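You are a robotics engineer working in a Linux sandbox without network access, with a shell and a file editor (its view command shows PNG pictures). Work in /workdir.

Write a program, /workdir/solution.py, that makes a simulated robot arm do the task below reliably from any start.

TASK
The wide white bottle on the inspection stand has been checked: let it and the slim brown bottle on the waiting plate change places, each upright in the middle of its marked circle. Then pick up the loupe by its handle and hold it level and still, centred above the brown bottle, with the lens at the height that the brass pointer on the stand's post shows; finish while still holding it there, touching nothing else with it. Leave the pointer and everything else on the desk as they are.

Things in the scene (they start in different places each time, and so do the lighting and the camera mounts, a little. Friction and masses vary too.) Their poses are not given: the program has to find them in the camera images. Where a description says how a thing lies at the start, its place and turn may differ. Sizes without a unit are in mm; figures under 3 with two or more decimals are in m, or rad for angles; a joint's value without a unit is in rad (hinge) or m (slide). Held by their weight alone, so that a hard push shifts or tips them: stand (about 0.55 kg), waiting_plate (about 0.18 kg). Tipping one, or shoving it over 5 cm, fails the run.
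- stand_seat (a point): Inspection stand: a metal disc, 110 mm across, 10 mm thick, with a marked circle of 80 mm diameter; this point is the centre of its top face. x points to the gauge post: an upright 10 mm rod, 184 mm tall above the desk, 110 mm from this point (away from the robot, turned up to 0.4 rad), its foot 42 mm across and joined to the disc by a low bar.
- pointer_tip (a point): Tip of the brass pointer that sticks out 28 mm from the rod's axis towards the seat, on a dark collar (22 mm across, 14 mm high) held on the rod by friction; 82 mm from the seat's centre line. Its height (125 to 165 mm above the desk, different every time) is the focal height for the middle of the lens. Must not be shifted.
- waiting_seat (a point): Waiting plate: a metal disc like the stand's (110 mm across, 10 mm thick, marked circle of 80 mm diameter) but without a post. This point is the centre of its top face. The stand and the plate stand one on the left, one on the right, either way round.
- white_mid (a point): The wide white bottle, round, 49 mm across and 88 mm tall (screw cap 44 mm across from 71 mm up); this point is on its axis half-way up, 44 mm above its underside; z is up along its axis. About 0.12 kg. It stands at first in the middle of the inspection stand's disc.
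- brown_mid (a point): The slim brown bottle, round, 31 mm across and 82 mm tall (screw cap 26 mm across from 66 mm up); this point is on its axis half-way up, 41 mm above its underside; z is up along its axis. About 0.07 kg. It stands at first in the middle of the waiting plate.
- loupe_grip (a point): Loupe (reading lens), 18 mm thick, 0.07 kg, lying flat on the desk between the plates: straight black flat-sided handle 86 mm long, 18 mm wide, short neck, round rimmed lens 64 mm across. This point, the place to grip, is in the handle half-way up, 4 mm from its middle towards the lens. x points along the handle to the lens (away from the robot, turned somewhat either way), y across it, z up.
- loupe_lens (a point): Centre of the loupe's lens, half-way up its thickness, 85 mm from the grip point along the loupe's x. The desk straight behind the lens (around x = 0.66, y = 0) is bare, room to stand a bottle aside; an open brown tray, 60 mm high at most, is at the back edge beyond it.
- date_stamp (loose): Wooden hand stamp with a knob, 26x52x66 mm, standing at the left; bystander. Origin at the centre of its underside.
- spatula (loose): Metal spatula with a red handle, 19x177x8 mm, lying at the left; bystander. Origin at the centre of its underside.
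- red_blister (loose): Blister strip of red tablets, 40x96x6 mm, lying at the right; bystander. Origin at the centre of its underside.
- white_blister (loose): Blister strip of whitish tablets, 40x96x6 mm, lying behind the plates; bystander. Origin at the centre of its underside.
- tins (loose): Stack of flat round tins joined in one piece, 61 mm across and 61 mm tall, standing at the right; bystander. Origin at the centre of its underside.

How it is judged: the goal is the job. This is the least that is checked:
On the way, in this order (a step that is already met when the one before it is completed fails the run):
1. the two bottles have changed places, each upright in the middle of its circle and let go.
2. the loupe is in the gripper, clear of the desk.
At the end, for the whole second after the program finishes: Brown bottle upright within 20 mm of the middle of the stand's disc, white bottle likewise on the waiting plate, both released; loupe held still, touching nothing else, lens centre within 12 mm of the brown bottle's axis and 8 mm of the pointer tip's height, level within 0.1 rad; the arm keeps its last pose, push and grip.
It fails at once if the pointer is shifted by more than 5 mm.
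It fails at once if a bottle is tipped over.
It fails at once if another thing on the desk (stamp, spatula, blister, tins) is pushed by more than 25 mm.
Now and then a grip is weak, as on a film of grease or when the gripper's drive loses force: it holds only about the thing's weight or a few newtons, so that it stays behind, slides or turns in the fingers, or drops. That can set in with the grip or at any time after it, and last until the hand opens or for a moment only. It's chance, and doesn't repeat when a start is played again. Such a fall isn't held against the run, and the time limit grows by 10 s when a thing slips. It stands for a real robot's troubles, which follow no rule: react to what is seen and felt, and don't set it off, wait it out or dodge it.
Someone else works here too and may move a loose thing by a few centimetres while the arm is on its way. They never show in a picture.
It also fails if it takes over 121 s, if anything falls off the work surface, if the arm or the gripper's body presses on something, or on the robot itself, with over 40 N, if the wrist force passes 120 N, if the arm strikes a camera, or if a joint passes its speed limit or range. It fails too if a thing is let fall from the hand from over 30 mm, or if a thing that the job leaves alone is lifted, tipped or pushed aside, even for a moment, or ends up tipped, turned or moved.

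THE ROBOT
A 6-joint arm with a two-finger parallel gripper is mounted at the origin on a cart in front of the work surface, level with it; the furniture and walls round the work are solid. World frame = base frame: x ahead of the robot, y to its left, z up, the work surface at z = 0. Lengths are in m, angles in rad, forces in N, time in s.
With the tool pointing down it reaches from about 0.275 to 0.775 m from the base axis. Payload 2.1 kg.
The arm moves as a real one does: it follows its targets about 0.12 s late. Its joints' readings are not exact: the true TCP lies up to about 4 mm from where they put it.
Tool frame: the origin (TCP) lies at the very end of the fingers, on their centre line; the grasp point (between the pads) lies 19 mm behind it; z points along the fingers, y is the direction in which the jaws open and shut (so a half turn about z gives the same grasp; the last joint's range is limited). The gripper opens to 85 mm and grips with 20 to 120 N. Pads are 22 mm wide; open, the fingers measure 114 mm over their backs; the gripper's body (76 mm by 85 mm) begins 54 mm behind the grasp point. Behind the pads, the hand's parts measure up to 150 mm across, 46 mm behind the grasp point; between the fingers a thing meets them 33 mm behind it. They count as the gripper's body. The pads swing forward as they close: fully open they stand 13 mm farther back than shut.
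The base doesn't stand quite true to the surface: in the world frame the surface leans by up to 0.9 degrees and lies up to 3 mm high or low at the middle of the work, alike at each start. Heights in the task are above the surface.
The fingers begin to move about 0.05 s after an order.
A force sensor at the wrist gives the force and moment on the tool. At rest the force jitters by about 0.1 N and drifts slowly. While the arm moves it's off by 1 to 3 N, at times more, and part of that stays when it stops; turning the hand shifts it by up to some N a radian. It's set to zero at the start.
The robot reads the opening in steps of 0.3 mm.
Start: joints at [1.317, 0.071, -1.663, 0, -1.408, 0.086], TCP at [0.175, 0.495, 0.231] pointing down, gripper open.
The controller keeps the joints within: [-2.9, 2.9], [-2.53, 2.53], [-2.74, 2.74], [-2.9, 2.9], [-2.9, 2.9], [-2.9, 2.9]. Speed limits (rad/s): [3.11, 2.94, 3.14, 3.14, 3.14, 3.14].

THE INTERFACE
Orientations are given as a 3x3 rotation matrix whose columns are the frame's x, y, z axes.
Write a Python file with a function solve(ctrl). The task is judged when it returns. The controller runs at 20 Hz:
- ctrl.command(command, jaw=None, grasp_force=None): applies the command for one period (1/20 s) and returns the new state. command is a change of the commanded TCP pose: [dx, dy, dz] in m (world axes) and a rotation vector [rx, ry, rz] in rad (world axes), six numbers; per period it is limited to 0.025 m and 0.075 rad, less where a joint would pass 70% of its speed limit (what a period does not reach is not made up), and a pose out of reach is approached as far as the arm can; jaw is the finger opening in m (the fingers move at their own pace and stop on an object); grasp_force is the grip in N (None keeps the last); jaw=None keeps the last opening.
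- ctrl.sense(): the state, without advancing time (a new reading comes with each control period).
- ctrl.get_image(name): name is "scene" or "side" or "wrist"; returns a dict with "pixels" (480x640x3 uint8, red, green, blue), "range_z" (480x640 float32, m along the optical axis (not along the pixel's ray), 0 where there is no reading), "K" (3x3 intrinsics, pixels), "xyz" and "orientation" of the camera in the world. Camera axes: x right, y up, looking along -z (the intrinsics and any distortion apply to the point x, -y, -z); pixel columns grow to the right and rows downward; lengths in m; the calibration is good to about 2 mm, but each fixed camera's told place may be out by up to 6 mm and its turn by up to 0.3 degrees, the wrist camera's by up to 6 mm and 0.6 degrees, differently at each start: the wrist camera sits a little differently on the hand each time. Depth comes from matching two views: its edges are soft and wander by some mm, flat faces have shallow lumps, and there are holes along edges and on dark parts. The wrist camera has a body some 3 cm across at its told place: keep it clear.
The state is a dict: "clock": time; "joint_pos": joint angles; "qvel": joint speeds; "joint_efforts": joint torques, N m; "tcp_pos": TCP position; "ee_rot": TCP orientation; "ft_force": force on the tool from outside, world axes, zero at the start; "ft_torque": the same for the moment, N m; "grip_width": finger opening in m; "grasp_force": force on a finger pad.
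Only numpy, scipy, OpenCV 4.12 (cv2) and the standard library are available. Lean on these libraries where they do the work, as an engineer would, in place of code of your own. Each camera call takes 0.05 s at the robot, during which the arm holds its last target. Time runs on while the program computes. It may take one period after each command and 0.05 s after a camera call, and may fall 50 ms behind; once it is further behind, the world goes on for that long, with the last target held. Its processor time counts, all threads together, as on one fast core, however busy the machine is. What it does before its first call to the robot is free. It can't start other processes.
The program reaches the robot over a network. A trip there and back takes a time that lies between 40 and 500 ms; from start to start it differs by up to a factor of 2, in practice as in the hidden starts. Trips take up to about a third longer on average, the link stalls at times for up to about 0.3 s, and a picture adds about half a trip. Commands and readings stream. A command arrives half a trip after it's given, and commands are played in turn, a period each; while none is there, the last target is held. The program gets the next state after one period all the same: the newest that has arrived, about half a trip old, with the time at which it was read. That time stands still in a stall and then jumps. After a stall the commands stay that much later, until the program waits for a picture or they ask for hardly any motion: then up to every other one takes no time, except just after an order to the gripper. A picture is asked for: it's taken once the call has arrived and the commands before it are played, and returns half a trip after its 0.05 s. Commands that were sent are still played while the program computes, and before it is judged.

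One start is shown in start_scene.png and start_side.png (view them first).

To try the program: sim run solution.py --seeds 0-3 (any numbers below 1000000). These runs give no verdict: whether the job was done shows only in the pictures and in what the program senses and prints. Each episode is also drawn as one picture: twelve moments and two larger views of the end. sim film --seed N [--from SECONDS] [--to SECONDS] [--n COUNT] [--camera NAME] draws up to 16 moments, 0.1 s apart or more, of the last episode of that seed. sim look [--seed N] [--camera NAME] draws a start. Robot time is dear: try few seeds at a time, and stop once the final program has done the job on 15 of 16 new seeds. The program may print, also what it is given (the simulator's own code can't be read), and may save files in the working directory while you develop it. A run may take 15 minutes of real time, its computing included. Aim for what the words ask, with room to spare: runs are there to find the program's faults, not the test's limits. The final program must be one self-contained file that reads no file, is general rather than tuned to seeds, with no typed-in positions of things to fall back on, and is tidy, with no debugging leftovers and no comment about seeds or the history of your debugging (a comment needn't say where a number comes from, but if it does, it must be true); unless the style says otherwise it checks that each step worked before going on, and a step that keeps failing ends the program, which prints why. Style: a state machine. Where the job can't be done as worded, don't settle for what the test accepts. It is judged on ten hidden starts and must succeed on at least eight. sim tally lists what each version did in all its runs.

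View /workdir/start_scene.png

View /workdir/start_side.png

```bash
cd /workdir; ls -la; sim --help; sim run --help; sim look --help; sim film --help; nproc; python3 -V; python3 -c "import matplotlib"
```

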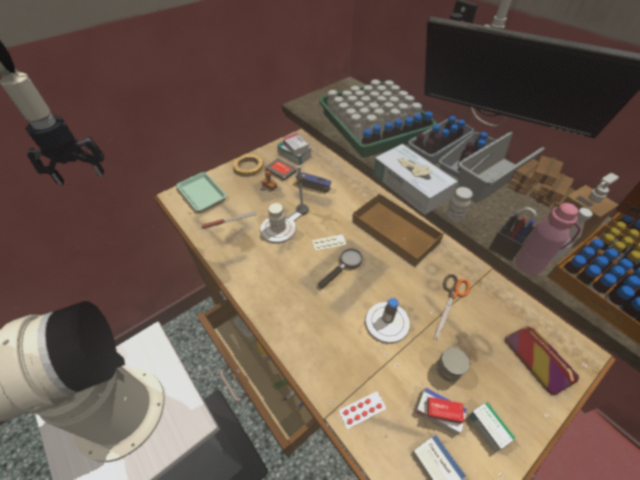

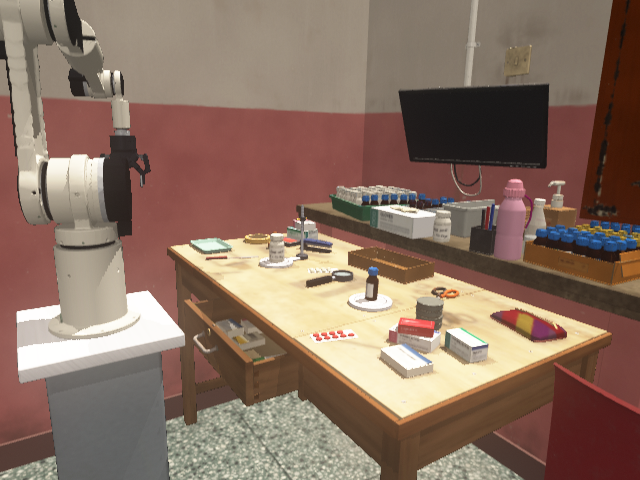

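```text
total 776
drwxr-xr-x  3 agent agent   4096 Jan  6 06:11 .
drwxr-xr-x 23 root  root    4096 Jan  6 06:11 ..
drwxr-xr-x  2 agent agent   4096 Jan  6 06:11 pics
-rw-r--r--  1 agent agent 387833 Jan  1  1970 start_scene.png
-rw-r--r--  1 agent agent 390953 Jan  1  1970 start_side.png
usage: sim [-h] {run,look,film,tally} ...

positional arguments:
  {run,look,film,tally}

options:
  -h, --help            show this help message and exit
usage: sim run [-h] [--seeds SEEDS] [--film] program

positional arguments:
  program

options:
  -h, --help     show this help message and exit
  --seeds SEEDS
  --film
usage: sim look [-h] [--seed SEED] [--camera CAMERA]

options:
  -h, --help       show this help message and exit
  --seed SEED
  --camera CAMERA
usage: sim film [-h] [--seed SEED] [--from START] [--to STOP] [--n N]
                [--camera CAMERA]

options:
  -h, --help       show this help message and exit
  --seed SEED
  --from START
  --to STOP
  --n N
  --camera CAMERA
4
Python 3.13.15
Traceback (most recent call last):
  File "<string>", line 1, in <module>
    import matplotlib
ModuleNotFoundError: No module named 'matplotlib'
```

```bash
cd /workdir; sim look --seed 1 --camera scene; sim look --seed 2 --camera scene; sim look --seed 1 --camera wrist; ls pics; sim tally; python3 -c "import cv2,scipy,numpy;print(cv2.__version__,scipy.__version__,numpy.__version__)"
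```

```text
picture: /workdir/pics/look_1.png
picture: /workdir/pics/look_2.png
picture: /workdir/pics/look_3.png
look_1.png
look_2.png
look_3.png
no runs yet
4.12.0 1.16.1 2.3.5
```

View /workdir/pics/look_1.png

View /workdir/pics/look_2.png

View /workdir/pics/look_3.png

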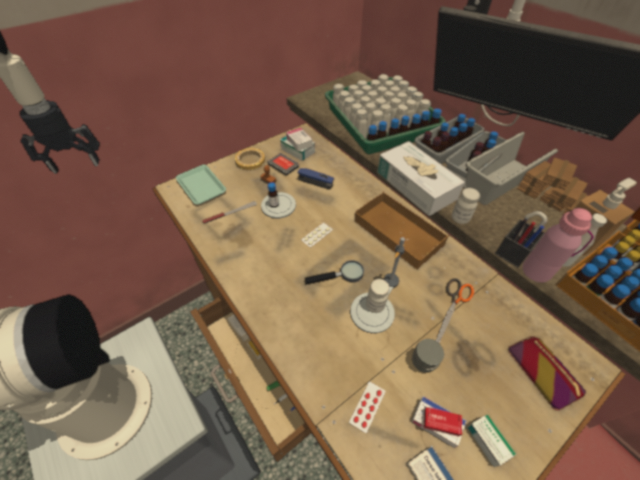

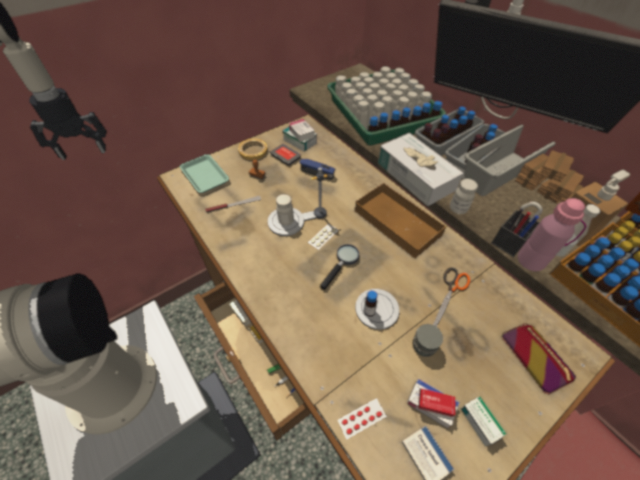

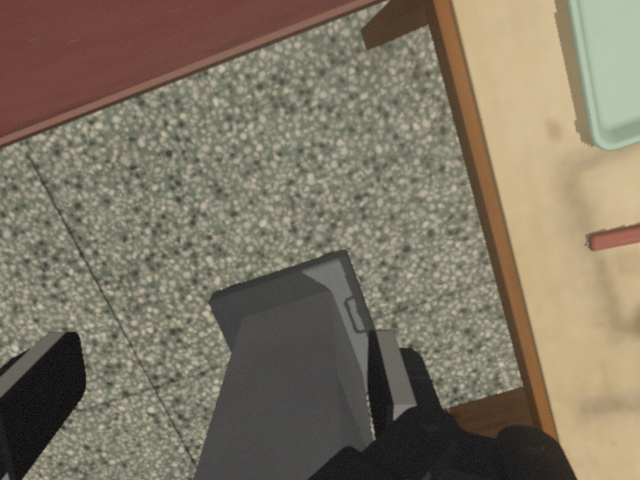

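```bash
cd /workdir; mkdir -p data; cat > probe.py <<'E'
import numpy as np, pickle, time
def solve(ctrl):
    np.set_printoptions(precision=4,suppress=True)
    s=ctrl.sense(); print(s)
    D={}
    for n in ['scene','side','wrist']:
        im=ctrl.get_image(n); s=ctrl.sense(); D[n]=(im,s)
        print(n,s['clock'],{k:v for k,v in im.items() if k not in('pixels','range_z')})
    R=np.array(s['ee_rot']);p=np.array(s['tcp_pos'])
    print('cam in tool',R.T@(np.array(im['xyz'])-p)); print(R.T@np.array(im['orientation']))
    pickle.dump(D,open('data/p0.pkl','wb'))
E
sim run probe.py --seeds 0; ls data
```

```text
seed 0: ran (2.52 s)
  peaks (forces smoothed over 0.04 s; joint_speed as a share of its limit): {'wrist_N': 0.03, 'joint_speed': 0.0}
  printed:
    {'clock': 0.0, 'joint_pos': array([ 1.3175,  0.0709, -1.6637,  0.0001, -1.4077,  0.0865]), 'qvel': array([ 0.0011, -0.0007, -0.002 , -0.001 , -0.0022, -0.    ]), 'joint_efforts': array([  0.1665, -24.4196,  21.3102,  -0.8042,  -0.0322,   0.0113]), 'tcp_pos': array([0.1749, 0.4948, 0.2309]), 'ee_rot': array([[ 0.3333,  0.9428, -0.0003],
           [ 0.9428, -0.3333, -0.0007],
           [-0.0008, -0.    , -1.    ]]), 'ft_force': array([0., 0., 0.]), 'ft_torque': array([-0.    , -0.0004,  0.0002]), 'grasp_force': 0.0, 'grip_width': 0.085263}
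    scene 0.2667 {'K': array([[354.614 ,   0.    , 321.7272],
           [  0.    , 354.614 , 236.4447],
           [  0.    ,   0.    ,   1.    ]]), 'xyz': array([ 0.2283, -0.4602,  0.8053]), 'orientation': array([[ 0.7987,  0.4743, -0.3702],
           [-0.6013,  0.6071, -0.5195],
           [-0.0217,  0.6375,  0.7701]])}
    side 0.6667 {'K': array([[459.6304,   0.    , 315.4838],
           [  0.    , 459.6304, 244.0185],
           [  0.    ,   0.    ,   1.    ]]), 'xyz': array([-0.1201, -1.0794,  0.3822]), 'orientation': array([[ 0.8408,  0.1263, -0.5265],
           [-0.541 ,  0.1573, -0.8262],
           [-0.0215,  0.9794,  0.2005]])}
    wrist 1.0833 {'K': array([[486.0944,   0.    , 315.8887],
           [  0.    , 486.0944, 233.1044],
           [  0.    ,   0.    ,   1.    ]]), 'xyz': array([0.2233, 0.56  , 0.3728]), 'orientation': array([[ 0.9424,  0.3186,  0.1017],
           [-0.3344,  0.8985,  0.2843],
           [-0.0008, -0.3019,  0.9533]])}
    cam in tool [ 0.0775  0.0238 -0.142 ]
    [[-0.0011  0.9536  0.3012]
     [ 1.      0.0008  0.0011]
     [ 0.0008  0.3012 -0.9536]]
1 run
p0.pkl
```

```bash
cd /workdir; cat > viz.py <<'E'
import numpy as np, cv2, pickle
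np.set_printoptions(precision=4,suppress=True,linewidth=160)
def cloud(im):
    K=im['K'];z=im['range_z'];v,u=np.mgrid[:480,:640]
    P=np.stack([(u-K[0,2])/K[0,0]*z,-(v-K[1,2])/K[1,1]*z,-z],-1)
    return P@np.array(im['orientation']).T+im['xyz'], z>0
def hm(im,lo=-0.01,hi=0.2):
    P,ok=cloud(im)
    c=cv2.applyColorMap(np.clip((P[...,2]-lo)/(hi-lo)*255,0,255).astype(np.uint8),cv2.COLORMAP_TURBO); c[~ok]=0
    return c
def pair(im,lo=-0.01,hi=0.2): return np.hstack([im['pixels'][...,::-1],hm(im,lo,hi)])
E
python3 -c "
from viz import *
D=pickle.load(open('data/p0.pkl','rb'))
cv2.imwrite('v.png',np.vstack([pair(D[n][0]) for n in D]))"
cat > probe.py <<'E'
import numpy as np, pickle
from scipy.spatial.transform import Rotation as Ro
def down(yaw,tilt=0):
    return (Ro.from_euler('z',yaw)*Ro.from_euler('y',-tilt)).as_matrix()@np.diag([1,-1,-1.])
def solve(ctrl):
    np.set_printoptions(precision=4,suppress=True)
    s=ctrl.sense(); st={'p':np.array(s['tcp_pos']),'R':np.array(s['ee_rot'])}; log=[]
    def go(p,R,v=0.25,w=0.9):
        p=np.array(p);d=p-st['p'];r=Ro.from_matrix(R@st['R'].T).as_rotvec()
        n=int(max(np.linalg.norm(d)/v,np.linalg.norm(r)/w,0.3)*1.5*20)+1
        t=np.linspace(0,1,n+1);f=np.diff(3*t*t-2*t**3)
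        for k in f: log.append(ctrl.command(np.r_[d*k,r*k]))
        st['p']=p;st['R']=R
        for i in range(10): log.append(ctrl.command(np.zeros(6)))
    D=[]
    def shot(n='wrist'):
        im=ctrl.get_image(n);s=ctrl.sense();D.append((im,s));print(s['clock'],s['tcp_pos']-st['p'],s['joint_pos'],s['ft_force'],s['ft_torque'])
    shot('scene')
    go([.48,.22,.26],down(0.3));shot()
    go([.5,0,.30],down(0,0.3));shot()
    go([.48,-.2,.26],down(-0.3));shot()
    go([.46,0,.12],down(0));shot()
    go([.46,0,.22],down(0));shot()
    go([.40,.2,.22],down(0,0.5));shot()
    go([.48,.2,.22],down(1.57));shot()
    for i in range(20): log.append(ctrl.command(np.zeros(6),jaw=0.0))
    shot()
    pickle.dump((D,log),open('data/p1.pkl','wb'))
E
sim run probe.py --seeds 0
python3 -c "
from viz import *
D,_=pickle.load(open('data/p1.pkl','rb'))
cv2.imwrite('v1.png',np.vstack([pair(d[0]) for d in D[1:5]]));cv2.imwrite('v2.png',np.vstack([pair(d[0]) for d in D[5:]]))"
```

View /workdir/v.png

View /workdir/v1.png

View /workdir/v2.png

```text
seed 0: ran (21.1 s, 0.05 s of it while the program computed)
  peaks (forces smoothed over 0.04 s; joint_speed as a share of its limit): {'wrist_N': 1.09, 'joint_speed': 0.37}
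  printed:
    0.2667 [ 0. -0. -0.] [ 1.3175  0.071  -1.6637  0.     -1.4077  0.0865] [-0.0019 -0.0639 -0.0447] [-0.0011 -0.0011  0.001 ]
    3.7583 [0.     0.0002 0.0004] [ 0.5162  0.0676 -1.6083 -0.0002 -1.4649  0.2161] [ 0.8276 -0.6685 -0.1079] [-0.0255 -0.029  -0.0096]
    6.0417 [0.0001 0.0005 0.0003] [ 0.1134 -0.303  -1.9025 -0.0353 -1.2435  0.1191] [ 1.0904 -1.04    0.3276] [-0.0277  0.1551 -0.0245]
    8.2083 [0.0001 0.0004 0.0006] [-0.3068  0.0435 -1.6328  0.0001 -1.464  -0.0071] [ 1.105  -1.2808  0.045 ] [-0.0467 -0.0424 -0.0218]
    10.6667 [ 0.0001 -0.0001  0.0005] [ 0.0986 -0.0266 -1.9905 -0.0001 -1.1767  0.0992] [ 1.2611 -1.0804  0.2039] [-0.0378 -0.0408 -0.0086]
    12.225 [0.     0.0002 0.0003] [ 0.0992 -0.1139 -1.8671 -0.0001 -1.3878  0.0992] [ 1.0713 -0.9188 -0.1241] [-0.0399 -0.0416 -0.0195]
    14.4833 [ 0.0002 -0.0002  0.0005] [ 0.8137 -0.5665 -2.3378 -0.4144 -1.0499  0.9647] [ 0.8756 -1.0387  0.6604] [-0.0261  0.2702 -0.03  ]
    18.2 [0.0001 0.0002 0.0005] [ 0.4819  0.0615 -1.6944  0.0007 -1.3851 -1.0882] [-0.5944  0.1002 -0.1418] [ 0.0047  0.0126 -0.0013]
    19.6417 [0.0001 0.0002 0.0004] [ 0.4819  0.0618 -1.6943  0.0007 -1.3851 -1.0882] [-0.5795  0.1913  0.0273] [ 0.0018  0.0185 -0.003 ]
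seed 0 drawn, picture: /workdir/pics/film_2_0.png
1 run
```

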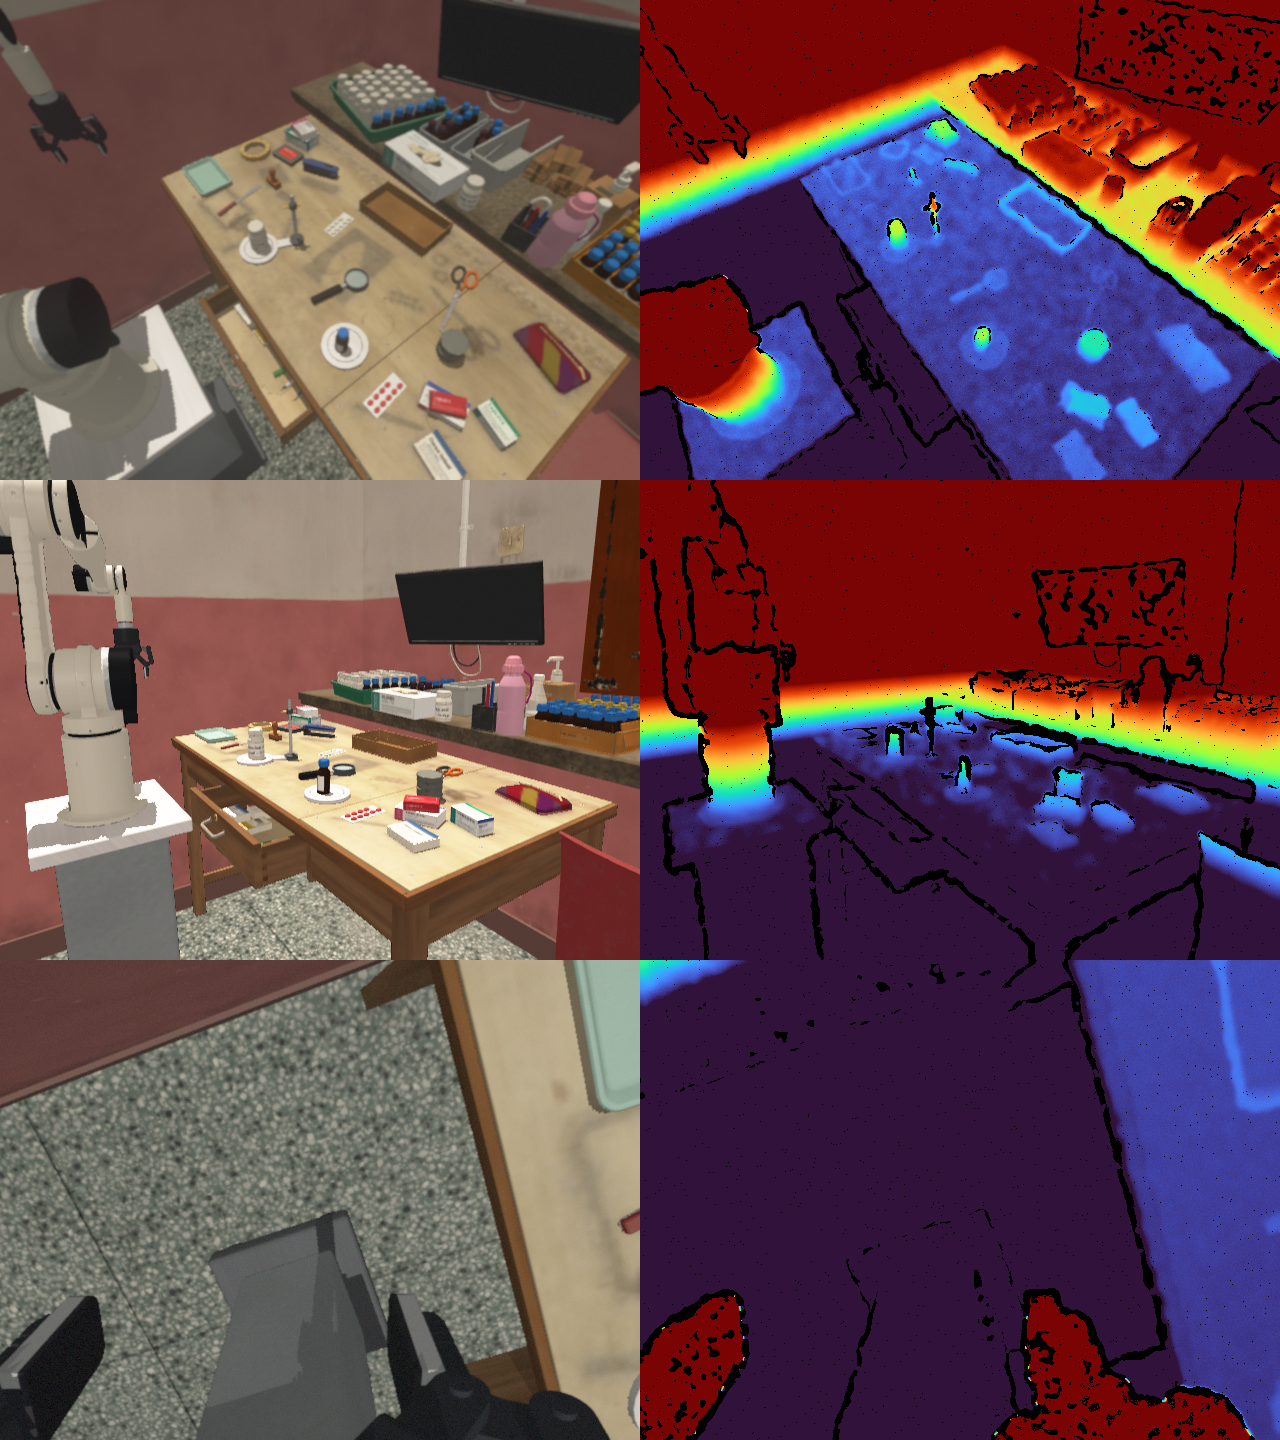

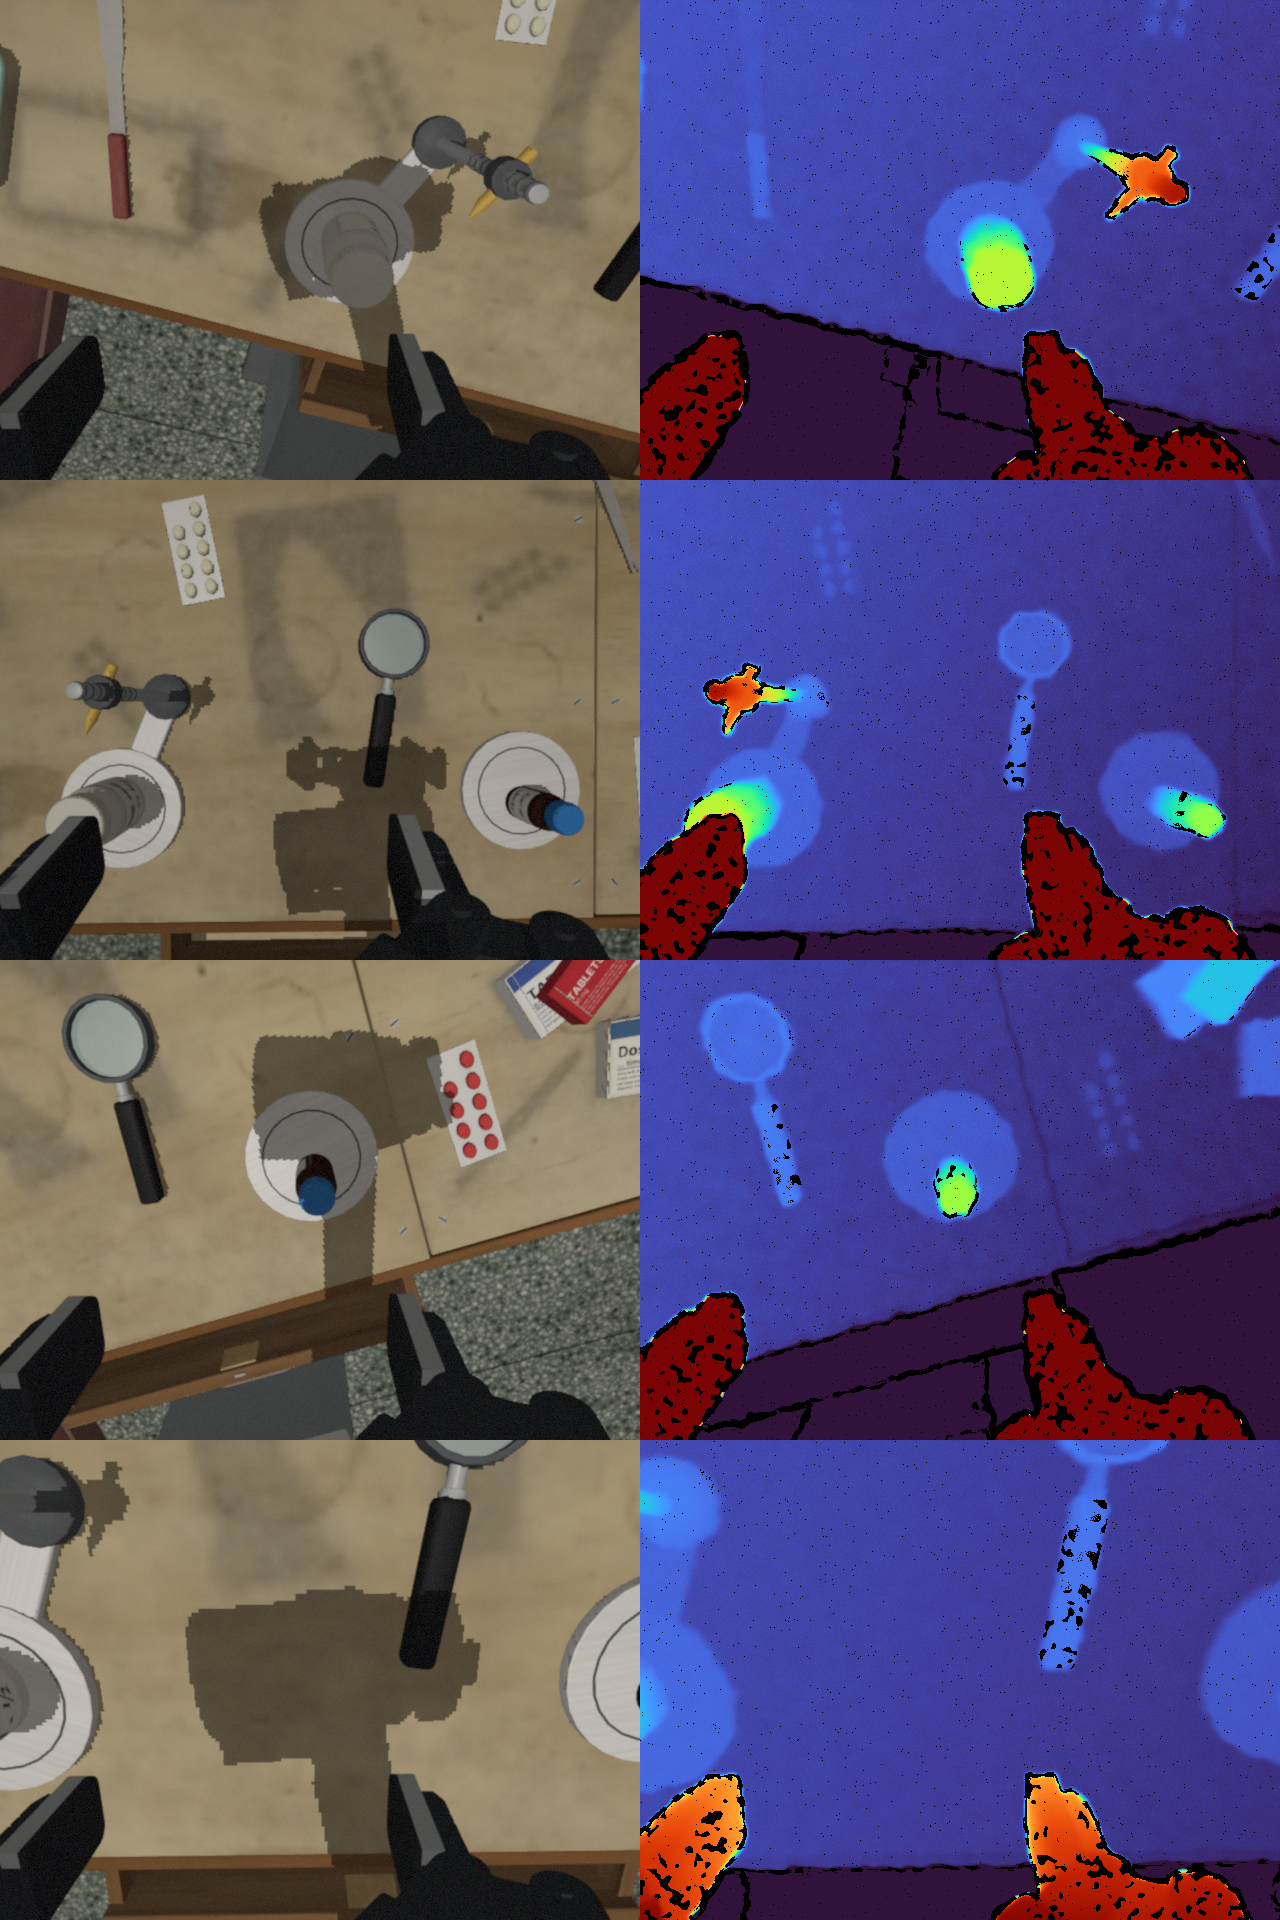

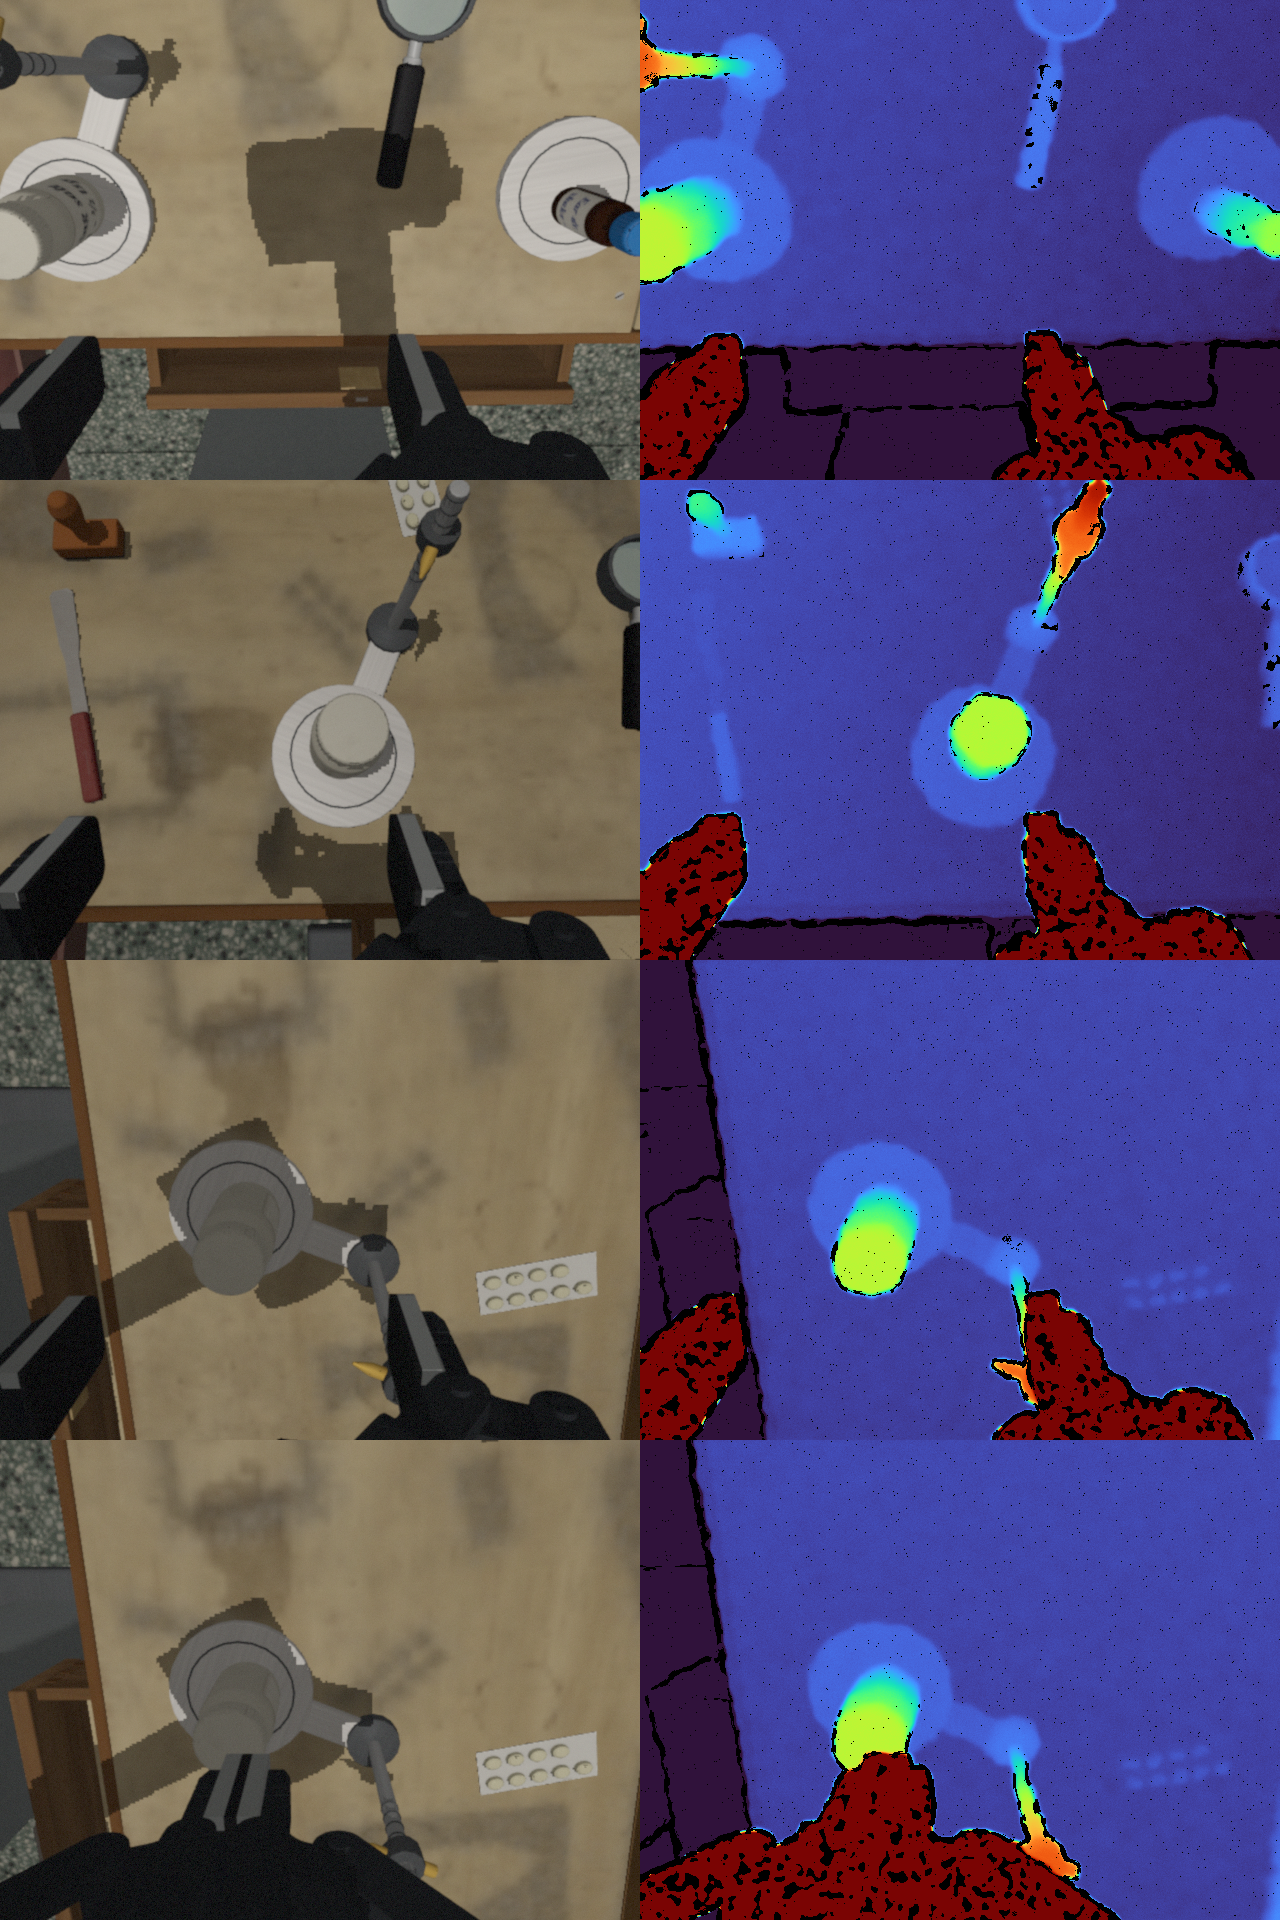

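```bash
cd /workdir; cat > an.py <<'E'
from viz import *
from scipy import ndimage as ni
D,log=pickle.load(open('data/p1.pkl','rb'))
def plane(P):
    m=np.ones(len(P),bool);A=np.c_[P[:,0]-.5,P[:,1],np.ones(len(P))]
    m=np.abs(P[:,2]-np.median(P[:,2]))<.015
    for t in(.008,.005,.003,.003):
        c=np.linalg.lstsq(A[m],P[m,2],rcond=None)[0];r=P[:,2]-A@c;m=abs(r)<t
    return c,r[m].std()
out=[]
for im,s in D:
    P,ok=cloud(im); Q=P[ok&(P[...,0]>.38)&(P[...,0]<.8)&(abs(P[...,1])<.45)&(abs(P[...,2])<.03)][::7]
    c,sd=plane(Q);H=P[...,2]-(c[0]*(P[...,0]-.5)+c[1]*P[...,1]+c[2])
    print('plane',c,sd)
    for nm,lo,hi in(('w',.092,.104),('b',.086,.098)):
        m=ok&(H>lo)&(H<hi)&(P[...,0]>.38)&(P[...,0]<.56)&((P[...,1]>.1) if nm=='w' else (P[...,1]<-.1))&(abs(P[...,1])<.3)
        l,n=ni.label(m)
        if n: 
            k=np.bincount(l[m]).argmax();m=l==k;print('  ',nm,m.sum(),P[m].mean(0),np.median(H[m]),np.ptp(P[m],axis=0))
    hsv=cv2.cvtColor(im['pixels'],cv2.COLOR_RGB2HSV)
    m=ok&(H>.11)&(H<.18)&(hsv[...,0]>12)&(hsv[...,0]<30)&(hsv[...,1]>120)&(P[...,0]<.65)
    if m.sum():print('   brass',m.sum(),np.percentile(H[m],[10,50,90]),P[m].mean(0))
    R=s['ee_rot'];print('   cam',R.T@(im['xyz']-s['tcp_pos']))
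    v=cv2.applyColorMap(np.clip((H+.005)/.025*255,0,255).astype(np.uint8),cv2.COLORMAP_TURBO);v[~ok]=0;out.append(v)
cv2.imwrite('v.png',np.vstack([np.hstack(out[0:2]),np.hstack(out[2:4]),np.hstack([out[4],out[6]])]))
# fingers in tool frame
o=[]
for i in (4,8):
    im,s=D[i];P,ok=cloud(im);T=(P-s['tcp_pos'])@s['ee_rot'];T=T[ok&(im['range_z']<.19)]*1000
    for a,b in((1,2),(0,2),(1,0)):
        v=np.zeros((400,500,3),np.uint8)
        for g in range(-100,101,10):
            cv2.line(v,(250+g*4,0),(250+g*4,400),(0,0,160) if g==0 else (50,50,50));cv2.line(v,(0,300+g*4),(500,300+g*4),(0,0,160) if g==0 else (50,50,50))
        u=(250+T[:,a]*4).astype(int);w=(300+T[:,b]*4).astype(int);k=(u>=0)&(u<500)&(w>=0)&(w<400);v[w[k],u[k]]=255;o.append(v)
cv2.imwrite('v1.png',np.vstack([np.hstack(o[:3]),np.hstack(o[3:])]))
for s in log[-20:]: print(s['clock'],s['grip_width'],s['grasp_force'])
E
python3 an.py
```

View /workdir/v.png

View /workdir/v1.png

```text
plane [0.0026 0.0128 0.0058] 0.0015087044543508326
   w 94 [0.4505 0.1483 0.1041] 0.09654592151160599 [0.0284 0.0377 0.0088]
   b 65 [ 0.4437 -0.2206  0.0921] 0.08898653574506343 [0.0229 0.0169 0.008 ]
   cam [-0.8831  0.3686 -0.5737]
plane [0.0044 0.0193 0.0008] 0.0009134393122431047
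   w 2827 [0.45   0.1556 0.1015] 0.09829318251747006 [0.0433 0.0427 0.0094]
   brass 402 [0.1231 0.1448 0.1499] [0.5318 0.1064 0.144 ]
   cam [ 0.0774  0.0236 -0.1421]
plane [0.0087 0.0194 0.0026] 0.0009386009299932875
   w 760 [0.4599 0.1543 0.103 ] 0.09804296352895439 [0.0275 0.0467 0.012 ]
   b 671 [ 0.4496 -0.2125  0.089 ] 0.0915126458892126 [0.0226 0.0244 0.0086]
   brass 273 [0.1201 0.144  0.1504] [0.5338 0.1098 0.1451]
   cam [ 0.0775  0.0239 -0.142 ]
plane [0.0117 0.0167 0.0055] 0.0009359351834413552
   b 842 [ 0.4517 -0.2158  0.0924] 0.09155599917998725 [0.0233 0.0228 0.0083]
   brass 11 [0.119  0.1479 0.1545] [ 0.3876 -0.0998  0.1424]
   cam [ 0.0775  0.0238 -0.1419]
plane [0.0085 0.0187 0.0038] 0.0007452520938497111
   brass 54 [0.1234 0.1519 0.1686] [0.4553 0.0086 0.1534]
   cam [ 0.0775  0.0239 -0.142 ]
plane [0.0082 0.0189 0.0036] 0.0008692442221760316
   w 2581 [0.4492 0.1439 0.1033] 0.09791520366197655 [0.0433 0.0296 0.0085]
   b 630 [ 0.45   -0.2085  0.0899] 0.09127223756543792 [0.0237 0.014  0.0083]
   brass 52 [0.1209 0.1379 0.1429] [0.523  0.0682 0.1415]
   cam [ 0.0775  0.0239 -0.142 ]
plane [ 0.0056  0.0217 -0.0011] 0.0008477515277762624
   w 3677 [0.4452 0.1553 0.0999] 0.09816378144003028 [0.0411 0.0415 0.0091]
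   brass 369 [0.1352 0.1478 0.1506] [0.5241 0.1171 0.1468]
   cam [ 0.0775  0.0239 -0.1421]
plane [0.0005 0.0082 0.0032] 0.0008466413519656465
   w 3496 [0.453  0.1546 0.1024] 0.09829677709593951 [0.041  0.0427 0.0088]
   brass 340 [0.128  0.1464 0.1503] [0.5281 0.1117 0.1469]
   cam [ 0.0775  0.0238 -0.142 ]
plane [0.0002 0.0081 0.0033] 0.0008492688838832124
   w 2803 [0.4519 0.1581 0.1025] 0.09829786234990753 [0.0412 0.0389 0.0118]
   brass 191 [0.1292 0.1472 0.1521] [0.5525 0.1039 0.1494]
   cam [ 0.0775  0.0239 -0.142 ]
18.2417 0.085263 0.0
18.2917 0.085263 0.0
18.325 0.085263 0.0
18.3917 0.085263 0.0
18.4417 0.085263 0.0
18.5083 0.082919 0.0
18.5583 0.076473 0.0
18.6 0.07090600000000001 0.0
18.65 0.063874 0.0
18.7083 0.055377 0.0
18.7583 0.047759 0.0
18.8083 0.040141 0.0
18.8583 0.03223 0.0
18.9 0.025491000000000003 0.0
18.95 0.017580000000000002 0.0
19.0 0.009669 0.0
19.0417 0.003516 0.0
19.0917 0.0 0.0
19.1583 0.0 0.0
19.2083 0.0 0.0
```

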